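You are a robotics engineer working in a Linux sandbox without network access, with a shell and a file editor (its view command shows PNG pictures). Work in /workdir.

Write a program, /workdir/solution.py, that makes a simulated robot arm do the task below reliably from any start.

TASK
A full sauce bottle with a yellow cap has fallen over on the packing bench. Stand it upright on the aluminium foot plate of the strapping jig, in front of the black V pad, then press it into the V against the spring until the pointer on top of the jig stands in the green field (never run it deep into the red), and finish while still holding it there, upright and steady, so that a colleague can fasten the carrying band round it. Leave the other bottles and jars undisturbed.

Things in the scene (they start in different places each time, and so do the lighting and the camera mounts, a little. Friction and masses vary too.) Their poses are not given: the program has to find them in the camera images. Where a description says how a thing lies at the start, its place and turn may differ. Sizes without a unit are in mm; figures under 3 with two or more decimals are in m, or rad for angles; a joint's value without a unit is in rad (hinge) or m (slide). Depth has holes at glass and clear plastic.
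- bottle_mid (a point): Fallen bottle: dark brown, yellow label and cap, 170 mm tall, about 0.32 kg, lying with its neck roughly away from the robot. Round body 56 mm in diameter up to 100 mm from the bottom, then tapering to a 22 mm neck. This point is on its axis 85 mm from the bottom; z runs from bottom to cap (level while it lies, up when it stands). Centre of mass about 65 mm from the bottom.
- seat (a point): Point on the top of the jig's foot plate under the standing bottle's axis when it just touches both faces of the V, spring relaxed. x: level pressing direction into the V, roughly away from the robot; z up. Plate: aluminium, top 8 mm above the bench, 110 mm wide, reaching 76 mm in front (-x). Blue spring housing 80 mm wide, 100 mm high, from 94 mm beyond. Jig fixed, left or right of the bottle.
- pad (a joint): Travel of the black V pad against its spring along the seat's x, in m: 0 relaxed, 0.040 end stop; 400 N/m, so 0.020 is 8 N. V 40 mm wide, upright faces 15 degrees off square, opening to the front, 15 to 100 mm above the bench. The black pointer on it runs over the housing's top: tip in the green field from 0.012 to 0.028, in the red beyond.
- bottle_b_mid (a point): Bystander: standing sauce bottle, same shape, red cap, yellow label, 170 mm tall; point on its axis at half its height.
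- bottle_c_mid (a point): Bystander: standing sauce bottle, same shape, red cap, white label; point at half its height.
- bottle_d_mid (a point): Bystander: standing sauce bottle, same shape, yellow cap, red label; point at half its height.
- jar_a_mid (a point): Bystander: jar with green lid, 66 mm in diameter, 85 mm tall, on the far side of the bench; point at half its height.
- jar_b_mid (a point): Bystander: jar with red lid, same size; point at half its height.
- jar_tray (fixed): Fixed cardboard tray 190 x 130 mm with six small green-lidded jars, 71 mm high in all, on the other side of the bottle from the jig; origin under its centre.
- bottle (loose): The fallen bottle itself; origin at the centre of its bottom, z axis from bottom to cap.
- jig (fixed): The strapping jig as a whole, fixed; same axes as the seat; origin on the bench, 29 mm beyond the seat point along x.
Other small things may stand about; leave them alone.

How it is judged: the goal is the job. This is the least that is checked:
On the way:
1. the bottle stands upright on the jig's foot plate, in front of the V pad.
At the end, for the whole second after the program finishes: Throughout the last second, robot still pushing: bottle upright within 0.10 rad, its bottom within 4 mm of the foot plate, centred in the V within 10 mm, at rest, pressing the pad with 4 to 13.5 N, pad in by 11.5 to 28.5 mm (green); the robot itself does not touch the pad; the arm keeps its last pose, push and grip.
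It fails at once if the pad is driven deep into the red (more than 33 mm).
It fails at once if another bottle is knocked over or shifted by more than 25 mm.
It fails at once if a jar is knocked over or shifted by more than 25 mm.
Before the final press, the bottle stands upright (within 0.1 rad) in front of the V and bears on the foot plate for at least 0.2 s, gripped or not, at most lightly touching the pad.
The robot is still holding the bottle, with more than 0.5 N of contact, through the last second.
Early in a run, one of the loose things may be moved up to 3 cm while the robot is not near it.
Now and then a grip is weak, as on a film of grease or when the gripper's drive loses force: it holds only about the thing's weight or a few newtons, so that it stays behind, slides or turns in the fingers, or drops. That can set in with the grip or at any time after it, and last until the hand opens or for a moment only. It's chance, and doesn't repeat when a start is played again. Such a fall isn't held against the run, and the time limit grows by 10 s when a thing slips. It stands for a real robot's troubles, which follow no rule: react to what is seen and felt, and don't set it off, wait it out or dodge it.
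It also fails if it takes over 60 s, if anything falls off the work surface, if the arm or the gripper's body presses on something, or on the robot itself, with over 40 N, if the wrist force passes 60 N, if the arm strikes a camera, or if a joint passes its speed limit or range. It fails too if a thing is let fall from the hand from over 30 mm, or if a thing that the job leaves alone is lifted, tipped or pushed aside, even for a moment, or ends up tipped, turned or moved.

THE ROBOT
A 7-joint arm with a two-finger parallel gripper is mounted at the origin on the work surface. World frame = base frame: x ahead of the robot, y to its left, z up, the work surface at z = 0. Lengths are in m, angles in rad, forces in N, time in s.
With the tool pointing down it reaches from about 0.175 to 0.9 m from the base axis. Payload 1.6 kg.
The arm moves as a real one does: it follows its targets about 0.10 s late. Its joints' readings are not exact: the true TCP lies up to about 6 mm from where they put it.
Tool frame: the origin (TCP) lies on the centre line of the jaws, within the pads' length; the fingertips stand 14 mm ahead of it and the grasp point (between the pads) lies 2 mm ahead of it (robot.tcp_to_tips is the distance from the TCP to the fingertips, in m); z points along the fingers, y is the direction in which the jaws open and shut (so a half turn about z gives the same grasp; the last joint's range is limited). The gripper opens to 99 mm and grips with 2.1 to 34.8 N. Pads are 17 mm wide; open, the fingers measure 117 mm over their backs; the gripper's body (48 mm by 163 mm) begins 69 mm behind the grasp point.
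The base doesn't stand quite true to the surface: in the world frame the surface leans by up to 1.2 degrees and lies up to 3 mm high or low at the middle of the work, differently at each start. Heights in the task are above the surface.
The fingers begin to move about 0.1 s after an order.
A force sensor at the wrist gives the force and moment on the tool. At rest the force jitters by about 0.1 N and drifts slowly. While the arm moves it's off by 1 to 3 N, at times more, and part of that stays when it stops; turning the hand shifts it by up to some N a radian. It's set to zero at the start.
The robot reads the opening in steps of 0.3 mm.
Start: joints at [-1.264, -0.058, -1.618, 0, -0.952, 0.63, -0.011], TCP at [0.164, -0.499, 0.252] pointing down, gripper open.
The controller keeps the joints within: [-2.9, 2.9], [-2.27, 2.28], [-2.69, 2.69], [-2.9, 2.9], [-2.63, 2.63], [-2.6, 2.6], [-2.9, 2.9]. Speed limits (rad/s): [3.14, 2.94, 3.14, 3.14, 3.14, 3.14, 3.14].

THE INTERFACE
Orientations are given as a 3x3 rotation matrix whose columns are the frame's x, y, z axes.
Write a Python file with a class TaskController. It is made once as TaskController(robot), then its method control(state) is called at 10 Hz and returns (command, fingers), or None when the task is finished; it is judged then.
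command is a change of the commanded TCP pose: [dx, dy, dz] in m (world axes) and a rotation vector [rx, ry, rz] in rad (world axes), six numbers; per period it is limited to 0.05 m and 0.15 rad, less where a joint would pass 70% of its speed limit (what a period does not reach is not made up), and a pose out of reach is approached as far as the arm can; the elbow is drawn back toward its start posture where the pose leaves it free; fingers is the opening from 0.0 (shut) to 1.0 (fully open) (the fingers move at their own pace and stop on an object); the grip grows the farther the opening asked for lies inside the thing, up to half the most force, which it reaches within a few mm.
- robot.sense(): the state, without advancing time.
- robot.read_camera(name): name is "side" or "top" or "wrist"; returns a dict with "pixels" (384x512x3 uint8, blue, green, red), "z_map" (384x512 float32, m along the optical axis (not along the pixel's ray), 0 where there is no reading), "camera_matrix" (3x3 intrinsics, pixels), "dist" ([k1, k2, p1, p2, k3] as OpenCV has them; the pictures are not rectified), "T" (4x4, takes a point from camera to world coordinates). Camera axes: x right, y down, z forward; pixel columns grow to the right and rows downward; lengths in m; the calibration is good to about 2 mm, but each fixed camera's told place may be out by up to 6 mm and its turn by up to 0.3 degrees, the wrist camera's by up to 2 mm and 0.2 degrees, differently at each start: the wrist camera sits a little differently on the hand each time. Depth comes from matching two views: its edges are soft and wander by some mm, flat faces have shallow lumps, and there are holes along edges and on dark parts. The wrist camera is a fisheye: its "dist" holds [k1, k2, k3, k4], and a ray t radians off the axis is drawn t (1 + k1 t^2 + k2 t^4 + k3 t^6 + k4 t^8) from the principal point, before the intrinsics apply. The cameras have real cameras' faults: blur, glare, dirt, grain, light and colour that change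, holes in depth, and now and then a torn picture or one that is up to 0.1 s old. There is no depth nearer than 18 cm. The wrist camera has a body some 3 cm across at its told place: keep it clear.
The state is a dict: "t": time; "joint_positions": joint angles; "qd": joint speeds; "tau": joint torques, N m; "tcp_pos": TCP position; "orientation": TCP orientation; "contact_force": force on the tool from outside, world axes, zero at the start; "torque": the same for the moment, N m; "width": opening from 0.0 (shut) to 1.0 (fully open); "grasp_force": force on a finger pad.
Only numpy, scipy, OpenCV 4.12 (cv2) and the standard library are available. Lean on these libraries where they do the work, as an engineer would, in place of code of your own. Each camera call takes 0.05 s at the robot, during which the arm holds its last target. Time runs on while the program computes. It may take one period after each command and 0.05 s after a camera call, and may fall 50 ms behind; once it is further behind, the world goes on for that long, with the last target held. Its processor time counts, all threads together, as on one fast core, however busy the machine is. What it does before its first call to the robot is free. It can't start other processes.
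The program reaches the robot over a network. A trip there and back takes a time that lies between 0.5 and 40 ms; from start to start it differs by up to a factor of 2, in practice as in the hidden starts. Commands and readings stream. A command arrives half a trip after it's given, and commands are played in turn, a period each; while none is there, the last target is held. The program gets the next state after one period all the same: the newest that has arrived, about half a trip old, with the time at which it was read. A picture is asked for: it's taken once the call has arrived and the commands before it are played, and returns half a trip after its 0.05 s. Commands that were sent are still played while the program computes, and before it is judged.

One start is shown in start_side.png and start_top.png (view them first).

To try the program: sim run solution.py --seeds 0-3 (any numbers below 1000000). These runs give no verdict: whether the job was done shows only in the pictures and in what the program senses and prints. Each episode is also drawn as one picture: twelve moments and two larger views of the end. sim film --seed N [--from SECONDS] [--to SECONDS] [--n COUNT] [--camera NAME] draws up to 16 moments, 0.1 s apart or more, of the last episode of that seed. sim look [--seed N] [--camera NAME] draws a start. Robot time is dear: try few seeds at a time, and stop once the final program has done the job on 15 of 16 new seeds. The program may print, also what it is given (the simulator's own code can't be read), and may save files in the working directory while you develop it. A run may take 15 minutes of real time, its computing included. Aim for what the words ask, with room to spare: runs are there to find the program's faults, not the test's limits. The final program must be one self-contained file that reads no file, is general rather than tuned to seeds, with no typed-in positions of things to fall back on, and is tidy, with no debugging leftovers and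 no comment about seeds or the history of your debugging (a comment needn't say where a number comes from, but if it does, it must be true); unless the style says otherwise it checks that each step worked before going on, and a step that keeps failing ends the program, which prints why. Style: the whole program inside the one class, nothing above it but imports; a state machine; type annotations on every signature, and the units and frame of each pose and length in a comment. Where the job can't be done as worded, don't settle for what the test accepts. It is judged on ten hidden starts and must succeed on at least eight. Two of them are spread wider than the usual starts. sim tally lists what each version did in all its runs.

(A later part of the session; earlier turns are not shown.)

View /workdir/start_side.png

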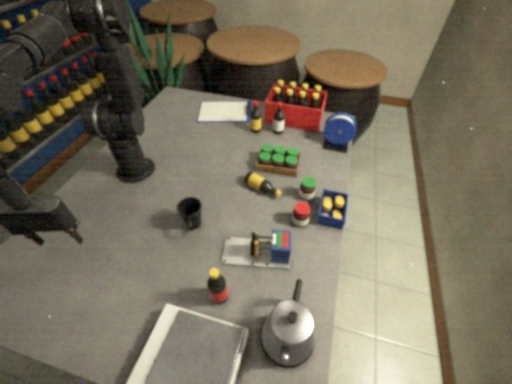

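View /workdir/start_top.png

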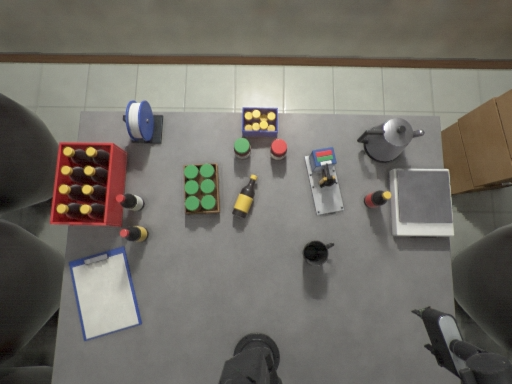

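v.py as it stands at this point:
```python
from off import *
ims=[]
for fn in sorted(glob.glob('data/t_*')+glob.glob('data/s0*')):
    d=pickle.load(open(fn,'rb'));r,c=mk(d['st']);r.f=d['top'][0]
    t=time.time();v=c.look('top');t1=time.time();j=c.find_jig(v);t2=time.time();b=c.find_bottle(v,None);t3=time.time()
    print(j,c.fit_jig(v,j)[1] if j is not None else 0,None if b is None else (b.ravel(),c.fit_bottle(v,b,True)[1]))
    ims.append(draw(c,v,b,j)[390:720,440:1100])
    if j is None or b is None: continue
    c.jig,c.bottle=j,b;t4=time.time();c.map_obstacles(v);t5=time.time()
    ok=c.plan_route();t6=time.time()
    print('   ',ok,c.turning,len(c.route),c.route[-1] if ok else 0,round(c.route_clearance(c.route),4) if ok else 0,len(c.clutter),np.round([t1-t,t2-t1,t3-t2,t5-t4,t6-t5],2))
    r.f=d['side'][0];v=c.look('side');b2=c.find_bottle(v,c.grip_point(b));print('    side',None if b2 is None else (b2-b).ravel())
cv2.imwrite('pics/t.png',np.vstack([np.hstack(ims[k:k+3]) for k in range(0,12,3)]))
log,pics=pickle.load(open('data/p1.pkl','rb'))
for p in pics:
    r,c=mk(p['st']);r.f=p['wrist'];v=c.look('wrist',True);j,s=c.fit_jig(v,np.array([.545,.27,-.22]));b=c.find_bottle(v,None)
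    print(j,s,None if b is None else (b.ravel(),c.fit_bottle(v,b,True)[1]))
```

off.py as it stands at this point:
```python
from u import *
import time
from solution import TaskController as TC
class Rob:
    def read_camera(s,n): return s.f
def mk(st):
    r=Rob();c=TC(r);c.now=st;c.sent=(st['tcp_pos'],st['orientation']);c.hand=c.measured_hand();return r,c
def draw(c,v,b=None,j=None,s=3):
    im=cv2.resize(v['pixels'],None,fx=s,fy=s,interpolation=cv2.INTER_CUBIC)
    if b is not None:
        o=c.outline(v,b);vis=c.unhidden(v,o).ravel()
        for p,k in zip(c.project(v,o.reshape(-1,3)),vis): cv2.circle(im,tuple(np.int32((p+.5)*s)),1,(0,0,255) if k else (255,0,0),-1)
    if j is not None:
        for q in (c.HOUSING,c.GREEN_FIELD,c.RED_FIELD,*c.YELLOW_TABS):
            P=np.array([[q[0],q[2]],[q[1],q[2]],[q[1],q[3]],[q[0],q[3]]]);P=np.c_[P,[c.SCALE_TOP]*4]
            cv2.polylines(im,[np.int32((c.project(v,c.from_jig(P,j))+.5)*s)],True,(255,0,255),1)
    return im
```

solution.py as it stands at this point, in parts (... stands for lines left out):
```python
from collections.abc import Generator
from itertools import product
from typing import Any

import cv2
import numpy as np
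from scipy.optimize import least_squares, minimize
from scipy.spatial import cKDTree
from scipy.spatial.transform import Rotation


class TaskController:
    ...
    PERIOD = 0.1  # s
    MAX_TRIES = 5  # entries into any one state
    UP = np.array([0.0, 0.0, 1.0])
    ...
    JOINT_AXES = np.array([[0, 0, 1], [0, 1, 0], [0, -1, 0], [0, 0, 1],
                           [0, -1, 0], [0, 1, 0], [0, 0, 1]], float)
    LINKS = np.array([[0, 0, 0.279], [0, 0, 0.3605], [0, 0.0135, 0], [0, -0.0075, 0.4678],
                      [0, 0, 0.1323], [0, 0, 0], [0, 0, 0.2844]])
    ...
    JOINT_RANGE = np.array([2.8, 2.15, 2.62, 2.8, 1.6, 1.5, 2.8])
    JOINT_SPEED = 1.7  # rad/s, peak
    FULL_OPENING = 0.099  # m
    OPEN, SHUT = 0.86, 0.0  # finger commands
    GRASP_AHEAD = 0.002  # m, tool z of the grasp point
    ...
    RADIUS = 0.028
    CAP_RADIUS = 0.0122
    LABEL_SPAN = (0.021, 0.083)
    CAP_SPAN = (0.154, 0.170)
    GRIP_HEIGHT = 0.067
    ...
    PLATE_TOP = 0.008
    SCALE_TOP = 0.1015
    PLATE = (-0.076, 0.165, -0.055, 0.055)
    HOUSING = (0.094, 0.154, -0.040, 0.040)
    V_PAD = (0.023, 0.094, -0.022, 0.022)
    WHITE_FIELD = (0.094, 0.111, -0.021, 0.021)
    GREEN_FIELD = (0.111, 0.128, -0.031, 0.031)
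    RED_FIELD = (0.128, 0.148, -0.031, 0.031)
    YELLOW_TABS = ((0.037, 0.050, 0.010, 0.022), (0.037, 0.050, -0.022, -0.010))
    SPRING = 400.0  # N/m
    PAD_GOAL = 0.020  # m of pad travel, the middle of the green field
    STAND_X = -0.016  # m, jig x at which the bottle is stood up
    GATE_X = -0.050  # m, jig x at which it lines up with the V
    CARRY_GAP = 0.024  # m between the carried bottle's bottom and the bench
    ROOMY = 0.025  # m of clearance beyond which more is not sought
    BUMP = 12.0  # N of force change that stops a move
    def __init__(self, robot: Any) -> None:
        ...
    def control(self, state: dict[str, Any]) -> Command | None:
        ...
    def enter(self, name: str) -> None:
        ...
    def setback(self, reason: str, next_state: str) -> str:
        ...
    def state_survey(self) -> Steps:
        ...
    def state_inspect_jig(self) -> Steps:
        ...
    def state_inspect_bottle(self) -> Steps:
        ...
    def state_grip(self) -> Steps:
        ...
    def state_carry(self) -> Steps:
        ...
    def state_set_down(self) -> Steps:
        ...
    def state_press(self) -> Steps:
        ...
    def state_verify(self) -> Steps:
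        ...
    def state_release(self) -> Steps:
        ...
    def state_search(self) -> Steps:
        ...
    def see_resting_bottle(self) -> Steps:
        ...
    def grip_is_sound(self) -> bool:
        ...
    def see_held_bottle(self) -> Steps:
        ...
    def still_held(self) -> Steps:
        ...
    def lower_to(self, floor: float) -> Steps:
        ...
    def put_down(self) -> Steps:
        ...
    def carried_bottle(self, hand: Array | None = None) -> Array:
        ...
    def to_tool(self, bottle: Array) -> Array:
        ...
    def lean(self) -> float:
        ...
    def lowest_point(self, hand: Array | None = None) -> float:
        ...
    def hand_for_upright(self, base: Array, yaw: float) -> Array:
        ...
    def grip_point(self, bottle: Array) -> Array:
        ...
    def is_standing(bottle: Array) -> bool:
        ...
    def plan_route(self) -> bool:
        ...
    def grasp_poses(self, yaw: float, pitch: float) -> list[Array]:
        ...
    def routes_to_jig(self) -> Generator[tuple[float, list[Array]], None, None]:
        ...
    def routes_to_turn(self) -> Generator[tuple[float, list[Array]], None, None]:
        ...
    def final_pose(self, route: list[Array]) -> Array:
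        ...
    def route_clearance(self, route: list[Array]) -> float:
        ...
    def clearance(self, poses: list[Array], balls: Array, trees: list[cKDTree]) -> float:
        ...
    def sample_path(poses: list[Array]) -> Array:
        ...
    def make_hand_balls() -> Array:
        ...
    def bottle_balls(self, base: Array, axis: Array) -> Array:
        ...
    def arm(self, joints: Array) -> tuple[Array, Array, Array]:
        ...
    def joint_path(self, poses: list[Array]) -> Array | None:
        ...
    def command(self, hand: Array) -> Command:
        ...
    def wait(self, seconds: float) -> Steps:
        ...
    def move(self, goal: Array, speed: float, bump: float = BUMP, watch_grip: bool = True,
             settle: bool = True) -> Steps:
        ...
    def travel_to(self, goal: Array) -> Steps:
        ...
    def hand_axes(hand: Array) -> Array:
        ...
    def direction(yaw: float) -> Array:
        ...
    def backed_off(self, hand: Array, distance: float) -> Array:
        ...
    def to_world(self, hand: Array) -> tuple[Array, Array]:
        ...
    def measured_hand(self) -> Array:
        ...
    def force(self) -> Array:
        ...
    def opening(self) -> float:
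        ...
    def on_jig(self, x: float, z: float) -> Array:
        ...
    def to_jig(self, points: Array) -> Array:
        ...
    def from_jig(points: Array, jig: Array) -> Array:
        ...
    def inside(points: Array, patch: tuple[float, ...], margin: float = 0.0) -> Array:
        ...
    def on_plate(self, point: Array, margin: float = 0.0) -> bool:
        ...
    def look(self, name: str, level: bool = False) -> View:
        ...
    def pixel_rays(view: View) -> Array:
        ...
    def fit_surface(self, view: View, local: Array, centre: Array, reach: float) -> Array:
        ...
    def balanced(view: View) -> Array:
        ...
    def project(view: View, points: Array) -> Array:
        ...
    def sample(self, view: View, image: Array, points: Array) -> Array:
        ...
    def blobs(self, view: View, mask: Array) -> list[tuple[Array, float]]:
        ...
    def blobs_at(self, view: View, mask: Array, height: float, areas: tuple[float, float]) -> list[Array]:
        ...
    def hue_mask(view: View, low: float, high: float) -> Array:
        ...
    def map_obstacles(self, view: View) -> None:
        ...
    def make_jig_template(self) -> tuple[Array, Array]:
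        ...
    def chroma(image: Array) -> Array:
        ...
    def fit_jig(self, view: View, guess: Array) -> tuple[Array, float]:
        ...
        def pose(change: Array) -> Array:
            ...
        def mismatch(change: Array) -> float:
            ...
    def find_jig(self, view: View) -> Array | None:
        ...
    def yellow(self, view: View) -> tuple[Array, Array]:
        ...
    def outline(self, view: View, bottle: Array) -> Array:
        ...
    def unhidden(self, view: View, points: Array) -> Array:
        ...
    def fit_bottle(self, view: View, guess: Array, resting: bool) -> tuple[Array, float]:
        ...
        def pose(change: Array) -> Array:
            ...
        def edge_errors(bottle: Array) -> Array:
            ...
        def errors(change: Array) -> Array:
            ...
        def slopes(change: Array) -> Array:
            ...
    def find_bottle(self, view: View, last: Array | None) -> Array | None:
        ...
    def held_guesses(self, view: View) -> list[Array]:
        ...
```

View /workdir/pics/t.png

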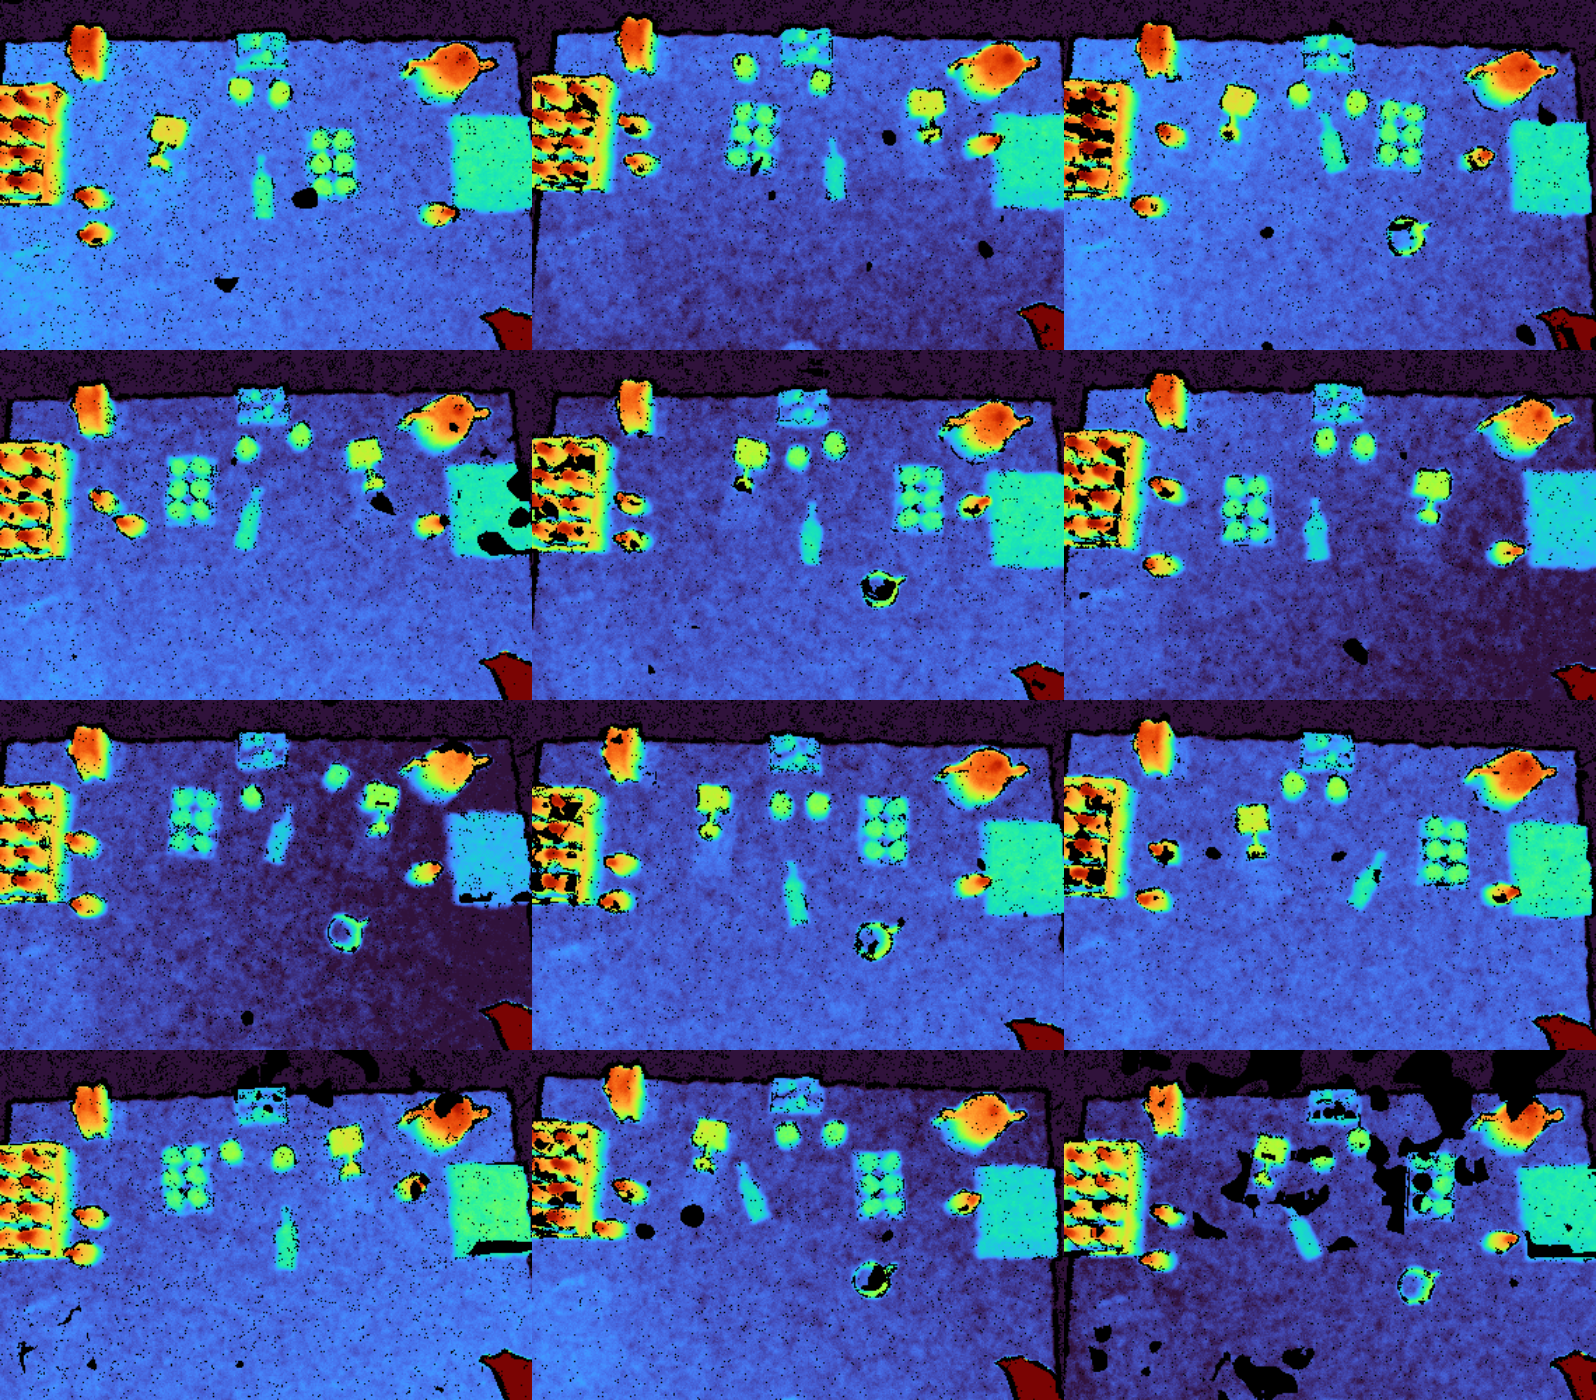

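```bash
cd /workdir; sed -i '/^    Array = np.ndarray$/d; s/^import numpy as np$/import numpy as np\nfrom numpy import ndarray as Array/' solution.py; export OMP_NUM_THREADS=1 OPENBLAS_NUM_THREADS=1; python3 v.py
```

View /workdir/pics/t.png

```text
[ 0.541   0.2775 -0.2591] 0.9157320857048035 (array([ 0.4333, -0.0018,  0.0279,  0.9989,  0.0462, -0.0005]), 0.9861111111111112)
    True False 4 [ 0.4927  0.2903  0.131  -0.2591  0.85  ] inf 33396 [0.24 0.17 0.09 0.12 0.19]
    side [-0.0064 -0.0023  0.0002 -0.0005  0.0095 -0.0003]
[ 0.6021 -0.3326  0.0465] 0.9056442975997925 (array([ 0.4659, -0.0904,  0.0279,  0.9959,  0.09  , -0.    ]), 0.9861111111111112)
    True False 4 [ 0.5521 -0.3349  0.091   0.0465  0.85  ] inf 32097 [0.07 0.14 0.07 0.13 0.24]
    side [ 0.0014  0.0042  0.0003 -0.001   0.0106  0.0005]
[ 0.6188  0.2676 -0.2104] 0.9170323610305786 (array([ 0.5614, -0.0287,  0.028 ,  0.9714,  0.2376, -0.0005]), 1.0)
    True False 4 [ 0.5699  0.278   0.091  -0.2104  1.1   ] 0.0208 31500 [0.1  0.1  0.04 0.07 0.24]
    side [ 0.0009 -0.0025  0.0002 -0.0168  0.0604  0.0007]
[ 0.6067 -0.2941  0.2291] 0.9091303944587708 (array([ 0.4861,  0.0724,  0.028 ,  0.959 , -0.2834, -0.0007]), 1.0)
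    True False 4 [ 0.558  -0.3054  0.131   0.2291  0.6   ] 0.0219 31608 [0.08 0.12 0.19 0.21 0.32]
    side [ 0.0045 -0.0104  0.0003  0.0051  0.0178 -0.0002]
[ 0.6172  0.1667 -0.2099] 0.8989211916923523 (array([ 0.4454, -0.0259,  0.028 ,  0.9995, -0.0316, -0.0004]), 0.9861111111111112)
    True False 4 [ 0.5683  0.1771  0.091  -0.2099  0.85  ] inf 33147 [0.09 0.09 0.04 0.08 0.18]
    side [-0.0008 -0.0022  0.0002  0.0004  0.0201 -0.0006]
[ 0.535  -0.2383 -0.1314] 0.9113169312477112 (array([ 0.4492,  0.0427,  0.0279,  0.9952,  0.0977, -0.0005]), 1.0)
    True False 4 [ 0.4854 -0.2318  0.091  -0.1314  0.85  ] inf 32460 [0.12 0.09 0.03 0.09 0.2 ]
    side [-0.0041 -0.0004  0.0002 -0.0008  0.0079 -0.0005]
[ 0.6172 -0.3059 -0.1076] 0.9011877179145813 (array([ 0.577 , -0.0251,  0.028 ,  0.954 , -0.3   ,  0.    ]), 1.0)
    True False 5 [ 0.5675 -0.3006  0.091  -0.1076  1.1   ] 0.0104 32402 [0.05 0.09 0.05 0.08 0.36]
    side [-0.0046 -0.0026 -0.      0.0001  0.0003  0.0001]
[ 0.6255  0.2245 -0.0612] 0.902905285358429 (array([ 0.4221, -0.0177,  0.028 ,  0.9857,  0.1683, -0.0003]), 1.0)
    True True 5 [ 0.4882 -0.0064  0.042   0.      0.    ] inf 32035 [0.12 0.08 0.04 0.07 0.27]
    side [ 0.0024  0.0075  0.0001  0.0001 -0.0008 -0.001 ]
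[0.5608 0.1717 0.1401] 0.9036142230033875 (array([ 0.4631, -0.0848,  0.028 ,  0.8895, -0.4568,  0.    ]), 1.0)
    True False 4 [0.5113 0.1647 0.091  0.1401 0.85  ] inf 32339 [0.07 0.1  0.05 0.09 0.2 ]
    side [-0.0009 -0.0042  0.0003 -0.0042 -0.0081 -0.0009]
[ 0.6524 -0.2383  0.1314] 0.9081669449806213 (array([ 0.4387, -0.053 ,  0.0279,  0.9996, -0.0274, -0.0016]), 0.9861111111111112)
    True False 4 [ 0.6028 -0.2449  0.091   0.1314  0.85  ] inf 30008 [0.08 0.08 0.04 0.07 0.2 ]
    side [-0.0112  0.0019  0.0002  0.0001  0.0059  0.0014]
[ 0.641   0.2516 -0.1814] 0.9189001321792603 (array([ 0.538 ,  0.0881,  0.0279,  0.9236,  0.3834, -0.0002]), 1.0)
    True False 4 [ 0.5918  0.2606  0.091  -0.1814  1.1   ] 0.0147 32946 [0.06 0.11 0.04 0.06 0.19]
    side [-0.0014  0.0025  0.     -0.0073  0.0172  0.0014]
None 0 (array([ 0.454 ,  0.0583,  0.0279,  0.8861,  0.4635, -0.001 ]), 0.7083333333333334)
[ 0.5413  0.274  -0.279 ] 0.8328762650489807 (array([ 0.4306, -0.0065,  0.0277,  0.9989,  0.0467, -0.0066]), 0.8611111111111112)
[ 0.5413  0.2741 -0.2634] 0.9193271994590759 (array([ 0.4315, -0.0049,  0.0283,  0.9989,  0.047 , -0.0093]), 0.9444444444444444)
[ 0.5413  0.2715 -0.2505] 0.8499353528022766 (array([ 0.4292, -0.0057,  0.0279,  0.9988,  0.0476, -0.0072]), 0.7777777777777778)
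[ 0.5408  0.2736 -0.2395] 0.9487855434417725 (array([ 0.4338, -0.0197,  0.0277,  0.9984,  0.0565, -0.003 ]), 0.9583333333333333)
[ 0.5399  0.2741 -0.2322] 0.8990686535835266 (array([ 0.4341, -0.0181,  0.0276,  0.999 ,  0.0453, -0.0042]), 0.9305555555555556)
[ 0.5328  0.2795 -0.2357] 0.5936414003372192 (array([ 0.4339, -0.0142,  0.0281,  0.9999,  0.0123,  0.0102]), 0.9722222222222222)
```

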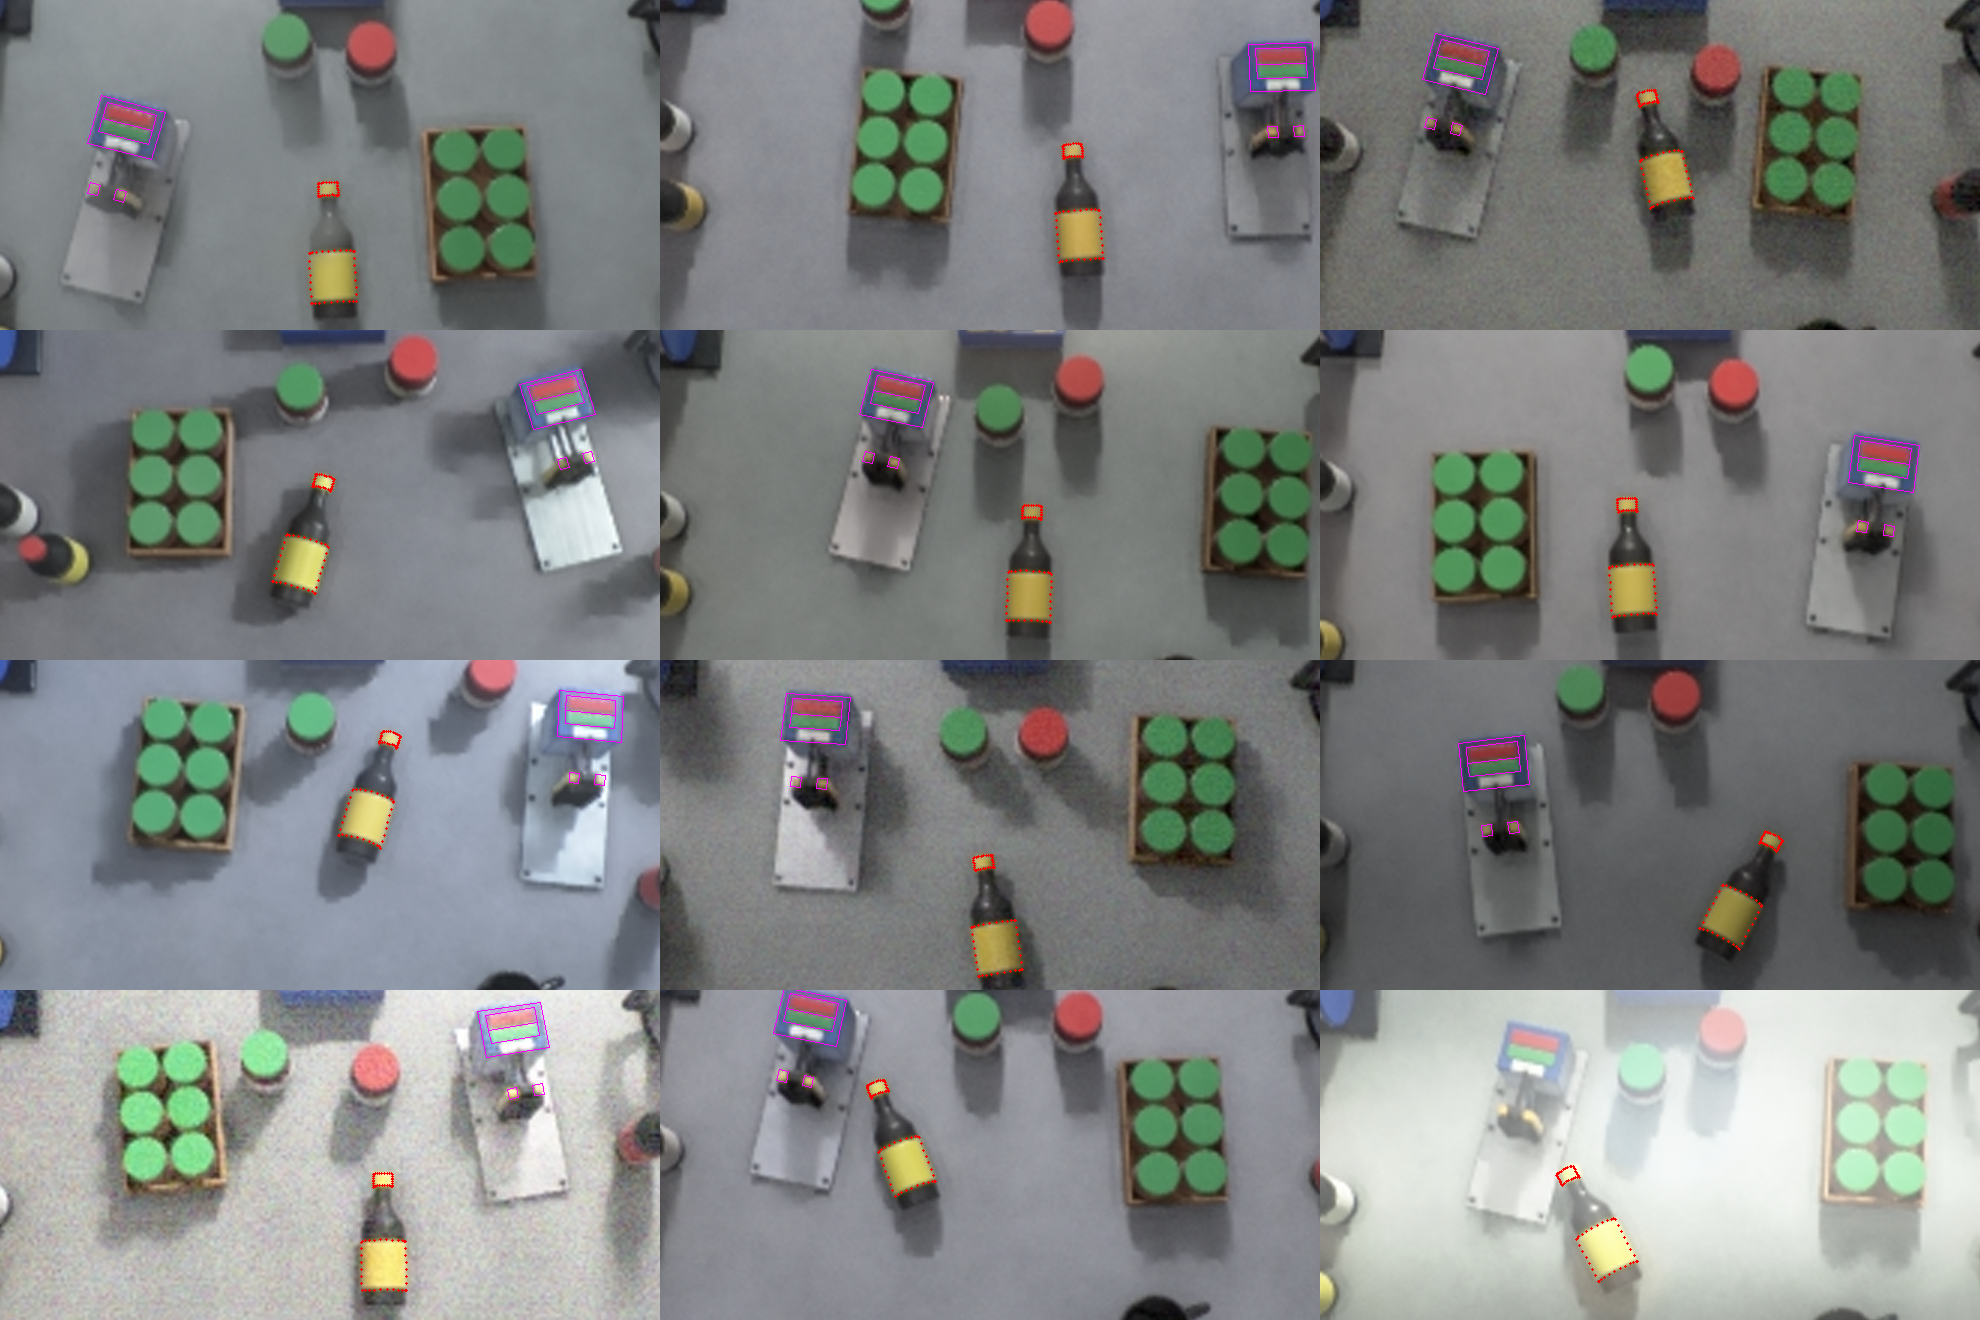

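```bash
cd /workdir; export OMP_NUM_THREADS=1 OPENBLAS_NUM_THREADS=1; cat > v.py <<'E'
from off import *
fs=sorted(glob.glob('data/t_*')+glob.glob('data/s0*'));ims=[]
for k in (0,3,6,7):
    d=pickle.load(open(fs[k],'rb'));r,c=mk(d['st']);r.f=d['top'][0]
    v=c.look('top');c.jig=c.find_jig(v);c.bottle=c.find_bottle(v,None);c.map_obstacles(v)
    c.JOINT_RANGE=c.JOINT_RANGE+1
    print(k)
    for cost,ro in list(c.routes_to_jig())[:14]:
        q=c.joint_path([c.hand,*ro,c.final_pose(ro)]);print(round(cost,4),round(c.route_clearance(ro),4),None if q is None else abs(q).max(0))
    im=np.zeros((450,650,3),'u1');P=c.clutter[np.argsort(c.clutter[:,2])]
    for p in P: cv2.circle(im,(int(325-p[1]*500),int(450-p[0]*500)),1,(255,int(p[2]*1200),int(p[2]*1200)),-1)
    for p in c.jig_tree.data: cv2.circle(im,(int(325-p[1]*500),int(450-p[0]*500)),0,(0,255,0),-1)
    ims.append(im)
cv2.imwrite('pics/v.png',np.vstack([np.hstack(ims[:2]),np.hstack(ims[2:])]))
d=pickle.load(open(fs[11],'rb'));r,c=mk(d['st']);r.f=d['top'][0];v=c.look('top')
print(v['pixels'][152:168,198],cv2.cvtColor(v['colour'],cv2.COLOR_BGR2HSV)[152:168,198].T)
log,pics=pickle.load(open('data/p1.pkl','rb'))
for p in pics:
    r,c=mk(p['st']);r.f=p['side'];v=c.look('side');print(p['st']['t'],c.find_bottle(v,None),c.find_jig(v))
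E
python3 v.py
```

View /workdir/pics/v.png

```text
0
0.0 0.0109 [1.2644 0.6846 2.1899 1.1264 1.0451 1.0142 1.9201]
0.004 0.0109 [1.2644 0.6846 2.2835 1.1296 1.0451 1.0142 1.9158]
0.0048 inf [1.2644 0.6846 2.1675 1.1263 1.0451 1.0282 1.8954]
0.0088 inf [1.2644 0.6846 2.244  1.1291 1.0451 1.0282 1.8921]
0.0132 inf [1.2644 0.6846 2.1271 1.1261 1.0451 1.096  1.8958]
0.0172 inf [1.2644 0.6846 2.1576 1.1281 1.0451 1.096  1.8932]
0.0026 0.0205 [1.2644 0.7912 2.1268 0.9013 1.052  1.1227 1.7067]
0.0066 0.0205 [1.2644 0.7912 2.1847 0.9026 1.052  1.1227 1.7048]
0.0074 inf [1.2644 0.7912 2.0989 0.9013 1.052  1.1355 1.6462]
0.0114 inf [1.2644 0.7912 2.1454 0.9024 1.052  1.1355 1.6447]
0.0158 inf [1.2644 0.7912 2.0538 0.9012 1.052  1.1988 1.6464]
0.0198 inf [1.2644 0.7912 2.0605 0.902  1.052  1.1988 1.6452]
0.005 inf [1.2644 0.888  2.0611 0.6921 1.0589 1.2225 1.5047]
0.009 inf [1.2644 0.888  2.0978 0.6926 1.0589 1.2225 1.5039]
3
0.0 0.0059 [1.2644 0.7767 2.0599 1.1118 1.0437 1.0657 1.8414]
0.004 0.0059 [1.2644 0.7767 2.1758 1.1146 1.0437 1.0657 1.8392]
0.0048 0.016 [1.2644 0.7767 2.0352 1.1117 1.0437 1.0793 1.805 ]
0.0088 0.016 [1.2644 0.7767 2.1393 1.114  1.0437 1.0793 1.8036]
0.0132 0.0186 [1.2644 0.7767 1.9786 1.1113 1.0437 1.1457 1.8052]
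0.0172 0.0186 [1.2644 0.7767 2.0588 1.1131 1.0437 1.1457 1.8041]
0.0026 0.01 [1.2644 0.8821 1.9786 0.8741 1.0501 1.1783 1.6165]
0.0066 0.01 [1.2644 0.8821 2.0701 0.8751 1.0501 1.1783 1.6158]
0.0074 0.0183 [1.2644 0.8821 1.9542 0.8739 1.0501 1.1907 1.5481]
0.0114 0.0183 [1.2644 0.8821 2.0341 0.8749 1.0501 1.1907 1.5477]
0.0158 inf [1.2644 0.8821 1.8982 0.8736 1.0501 1.2523 1.5482]
0.0198 inf [1.2644 0.8821 1.9524 0.8744 1.0501 1.2523 1.5479]
0.005 0.0154 [1.2644 0.9788 1.9086 0.6677 1.0563 1.2824 1.4104]
0.009 0.0154 [1.2644 0.9788 1.9756 0.668  1.0563 1.2824 1.4102]
6
0.0 0.0013 None
0.004 0.0013 [1.2644 1.0159 2.2204 1.2139 0.9988 1.2829 1.6095]
0.0048 0.0013 [1.2644 1.0159 2.1868 1.2124 0.9988 1.2967 1.6088]
0.0088 0.0013 [1.2644 1.0159 2.1919 1.2135 0.9988 1.2967 1.6063]
0.0132 0.0013 [1.2644 1.0159 2.1166 1.212  0.9988 1.3674 1.6098]
0.0172 0.0013 [1.2644 1.0159 2.1212 1.2127 0.9988 1.3674 1.608 ]
0.0026 -0.001 [1.2644 1.1357 2.1025 0.797  1.0048 1.4324 1.2255]
0.0066 -0.001 [1.2644 1.1357 2.1056 0.7929 1.0048 1.4324 1.2199]
0.0074 -0.001 [1.2644 1.1357 2.0712 0.7801 1.0048 1.4451 1.1521]
0.0114 -0.001 [1.2644 1.1357 2.0744 0.7806 1.0048 1.4451 1.1516]
0.0158 -0.001 [1.2644 1.1357 1.9976 0.7795 1.0048 1.5121 1.1527]
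0.0198 -0.001 [1.2644 1.1357 2.0008 0.7799 1.0048 1.5121 1.1522]
0.005 -0.0034 [1.2644 1.249  1.9977 0.531  1.0108 1.5774 0.9378]
0.009 -0.0034 [1.2644 1.249  2.0001 0.5291 1.0108 1.5774 0.9354]
7
0.0 -0.0178 None
0.004 -0.0178 [1.2644 0.6535 2.2882 1.2716 1.0464 0.9897 1.693 ]
0.0048 -0.0076 [1.2644 0.6535 2.251  1.2694 1.0464 1.0038 1.6977]
0.0088 -0.0076 [1.2644 0.6535 2.2583 1.271  1.0464 1.0038 1.6941]
0.0132 0.0011 [1.2644 0.6535 2.1796 1.2692 1.0464 1.0714 1.6983]
0.0172 0.0011 [1.2644 0.6535 2.1859 1.2702 1.0464 1.0714 1.6957]
0.0026 -0.0181 [1.2644 0.7595 2.1707 0.8432 1.0533 1.0948 1.3118]
0.0066 -0.0181 [1.2644 0.7595 2.1752 0.8437 1.0533 1.0948 1.307 ]
0.0074 -0.0079 [1.2644 0.7595 2.1386 0.8417 1.0533 1.1076 1.2517]
0.0114 -0.0079 [1.2644 0.7595 2.1427 0.8423 1.0533 1.1076 1.2508]
0.0158 0.0009 [1.2644 0.7595 2.0652 0.8415 1.0533 1.1706 1.252 ]
0.0198 0.0009 [1.2644 0.7595 2.0689 0.842  1.0533 1.1706 1.2512]
0.005 -0.0183 [1.2644 0.8557 2.0692 0.572  1.0601 1.1912 1.0231]
0.009 -0.0183 [1.2644 0.8557 2.0713 0.5706 1.0601 1.1912 1.0211]
[[210 217 211]
 [211 218 212]
 [213 219 214]
 [215 221 216]
 [217 222 218]
 [217 222 218]
 [217 223 218]
 [219 224 220]
 [220 225 221]
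 [221 226 222]
 [221 227 222]
 [222 228 223]
 [224 230 225]
 [224 229 225]
 [223 229 224]
 [224 230 225]] [[315.8824 310.4324 304.2711 305.9757 307.0049 304.6926 303.0093 304.227  303.9978 302.4484 304.9905 308.7291 310.7086 309.2839 308.1366 305.9083]
 [  0.0048   0.0065   0.0098   0.0118   0.0141   0.0145   0.0127   0.0142   0.0148   0.0145   0.013    0.0124   0.0134   0.0155   0.014    0.013 ]
 [212.7632 214.5627 216.5833 218.4315 219.8303 220.3968 220.6865 222.0332 223.0946 224.0513 224.5566 225.6205 226.8753 227.2439 226.9706 227.3317]]
2.2 [[ 0.4268 -0.0045  0.0282]
 [ 0.9978  0.0661 -0.0005]] None
4.3833 [[ 0.427  -0.0041  0.0282]
 [ 0.9981  0.062  -0.0001]] None
5.9667 [[ 0.4267 -0.0036  0.0281]
 [ 0.9983  0.059  -0.0009]] None
7.9417 [[ 0.4303 -0.0207  0.0281]
 [ 0.9986  0.0527 -0.0003]] None
9.1167 [[ 0.4297 -0.0212  0.0281]
 [ 0.9984  0.0563 -0.0002]] None
10.8917 [[ 0.4303 -0.0212  0.0282]
 [ 0.9983  0.0582 -0.0005]] None
```

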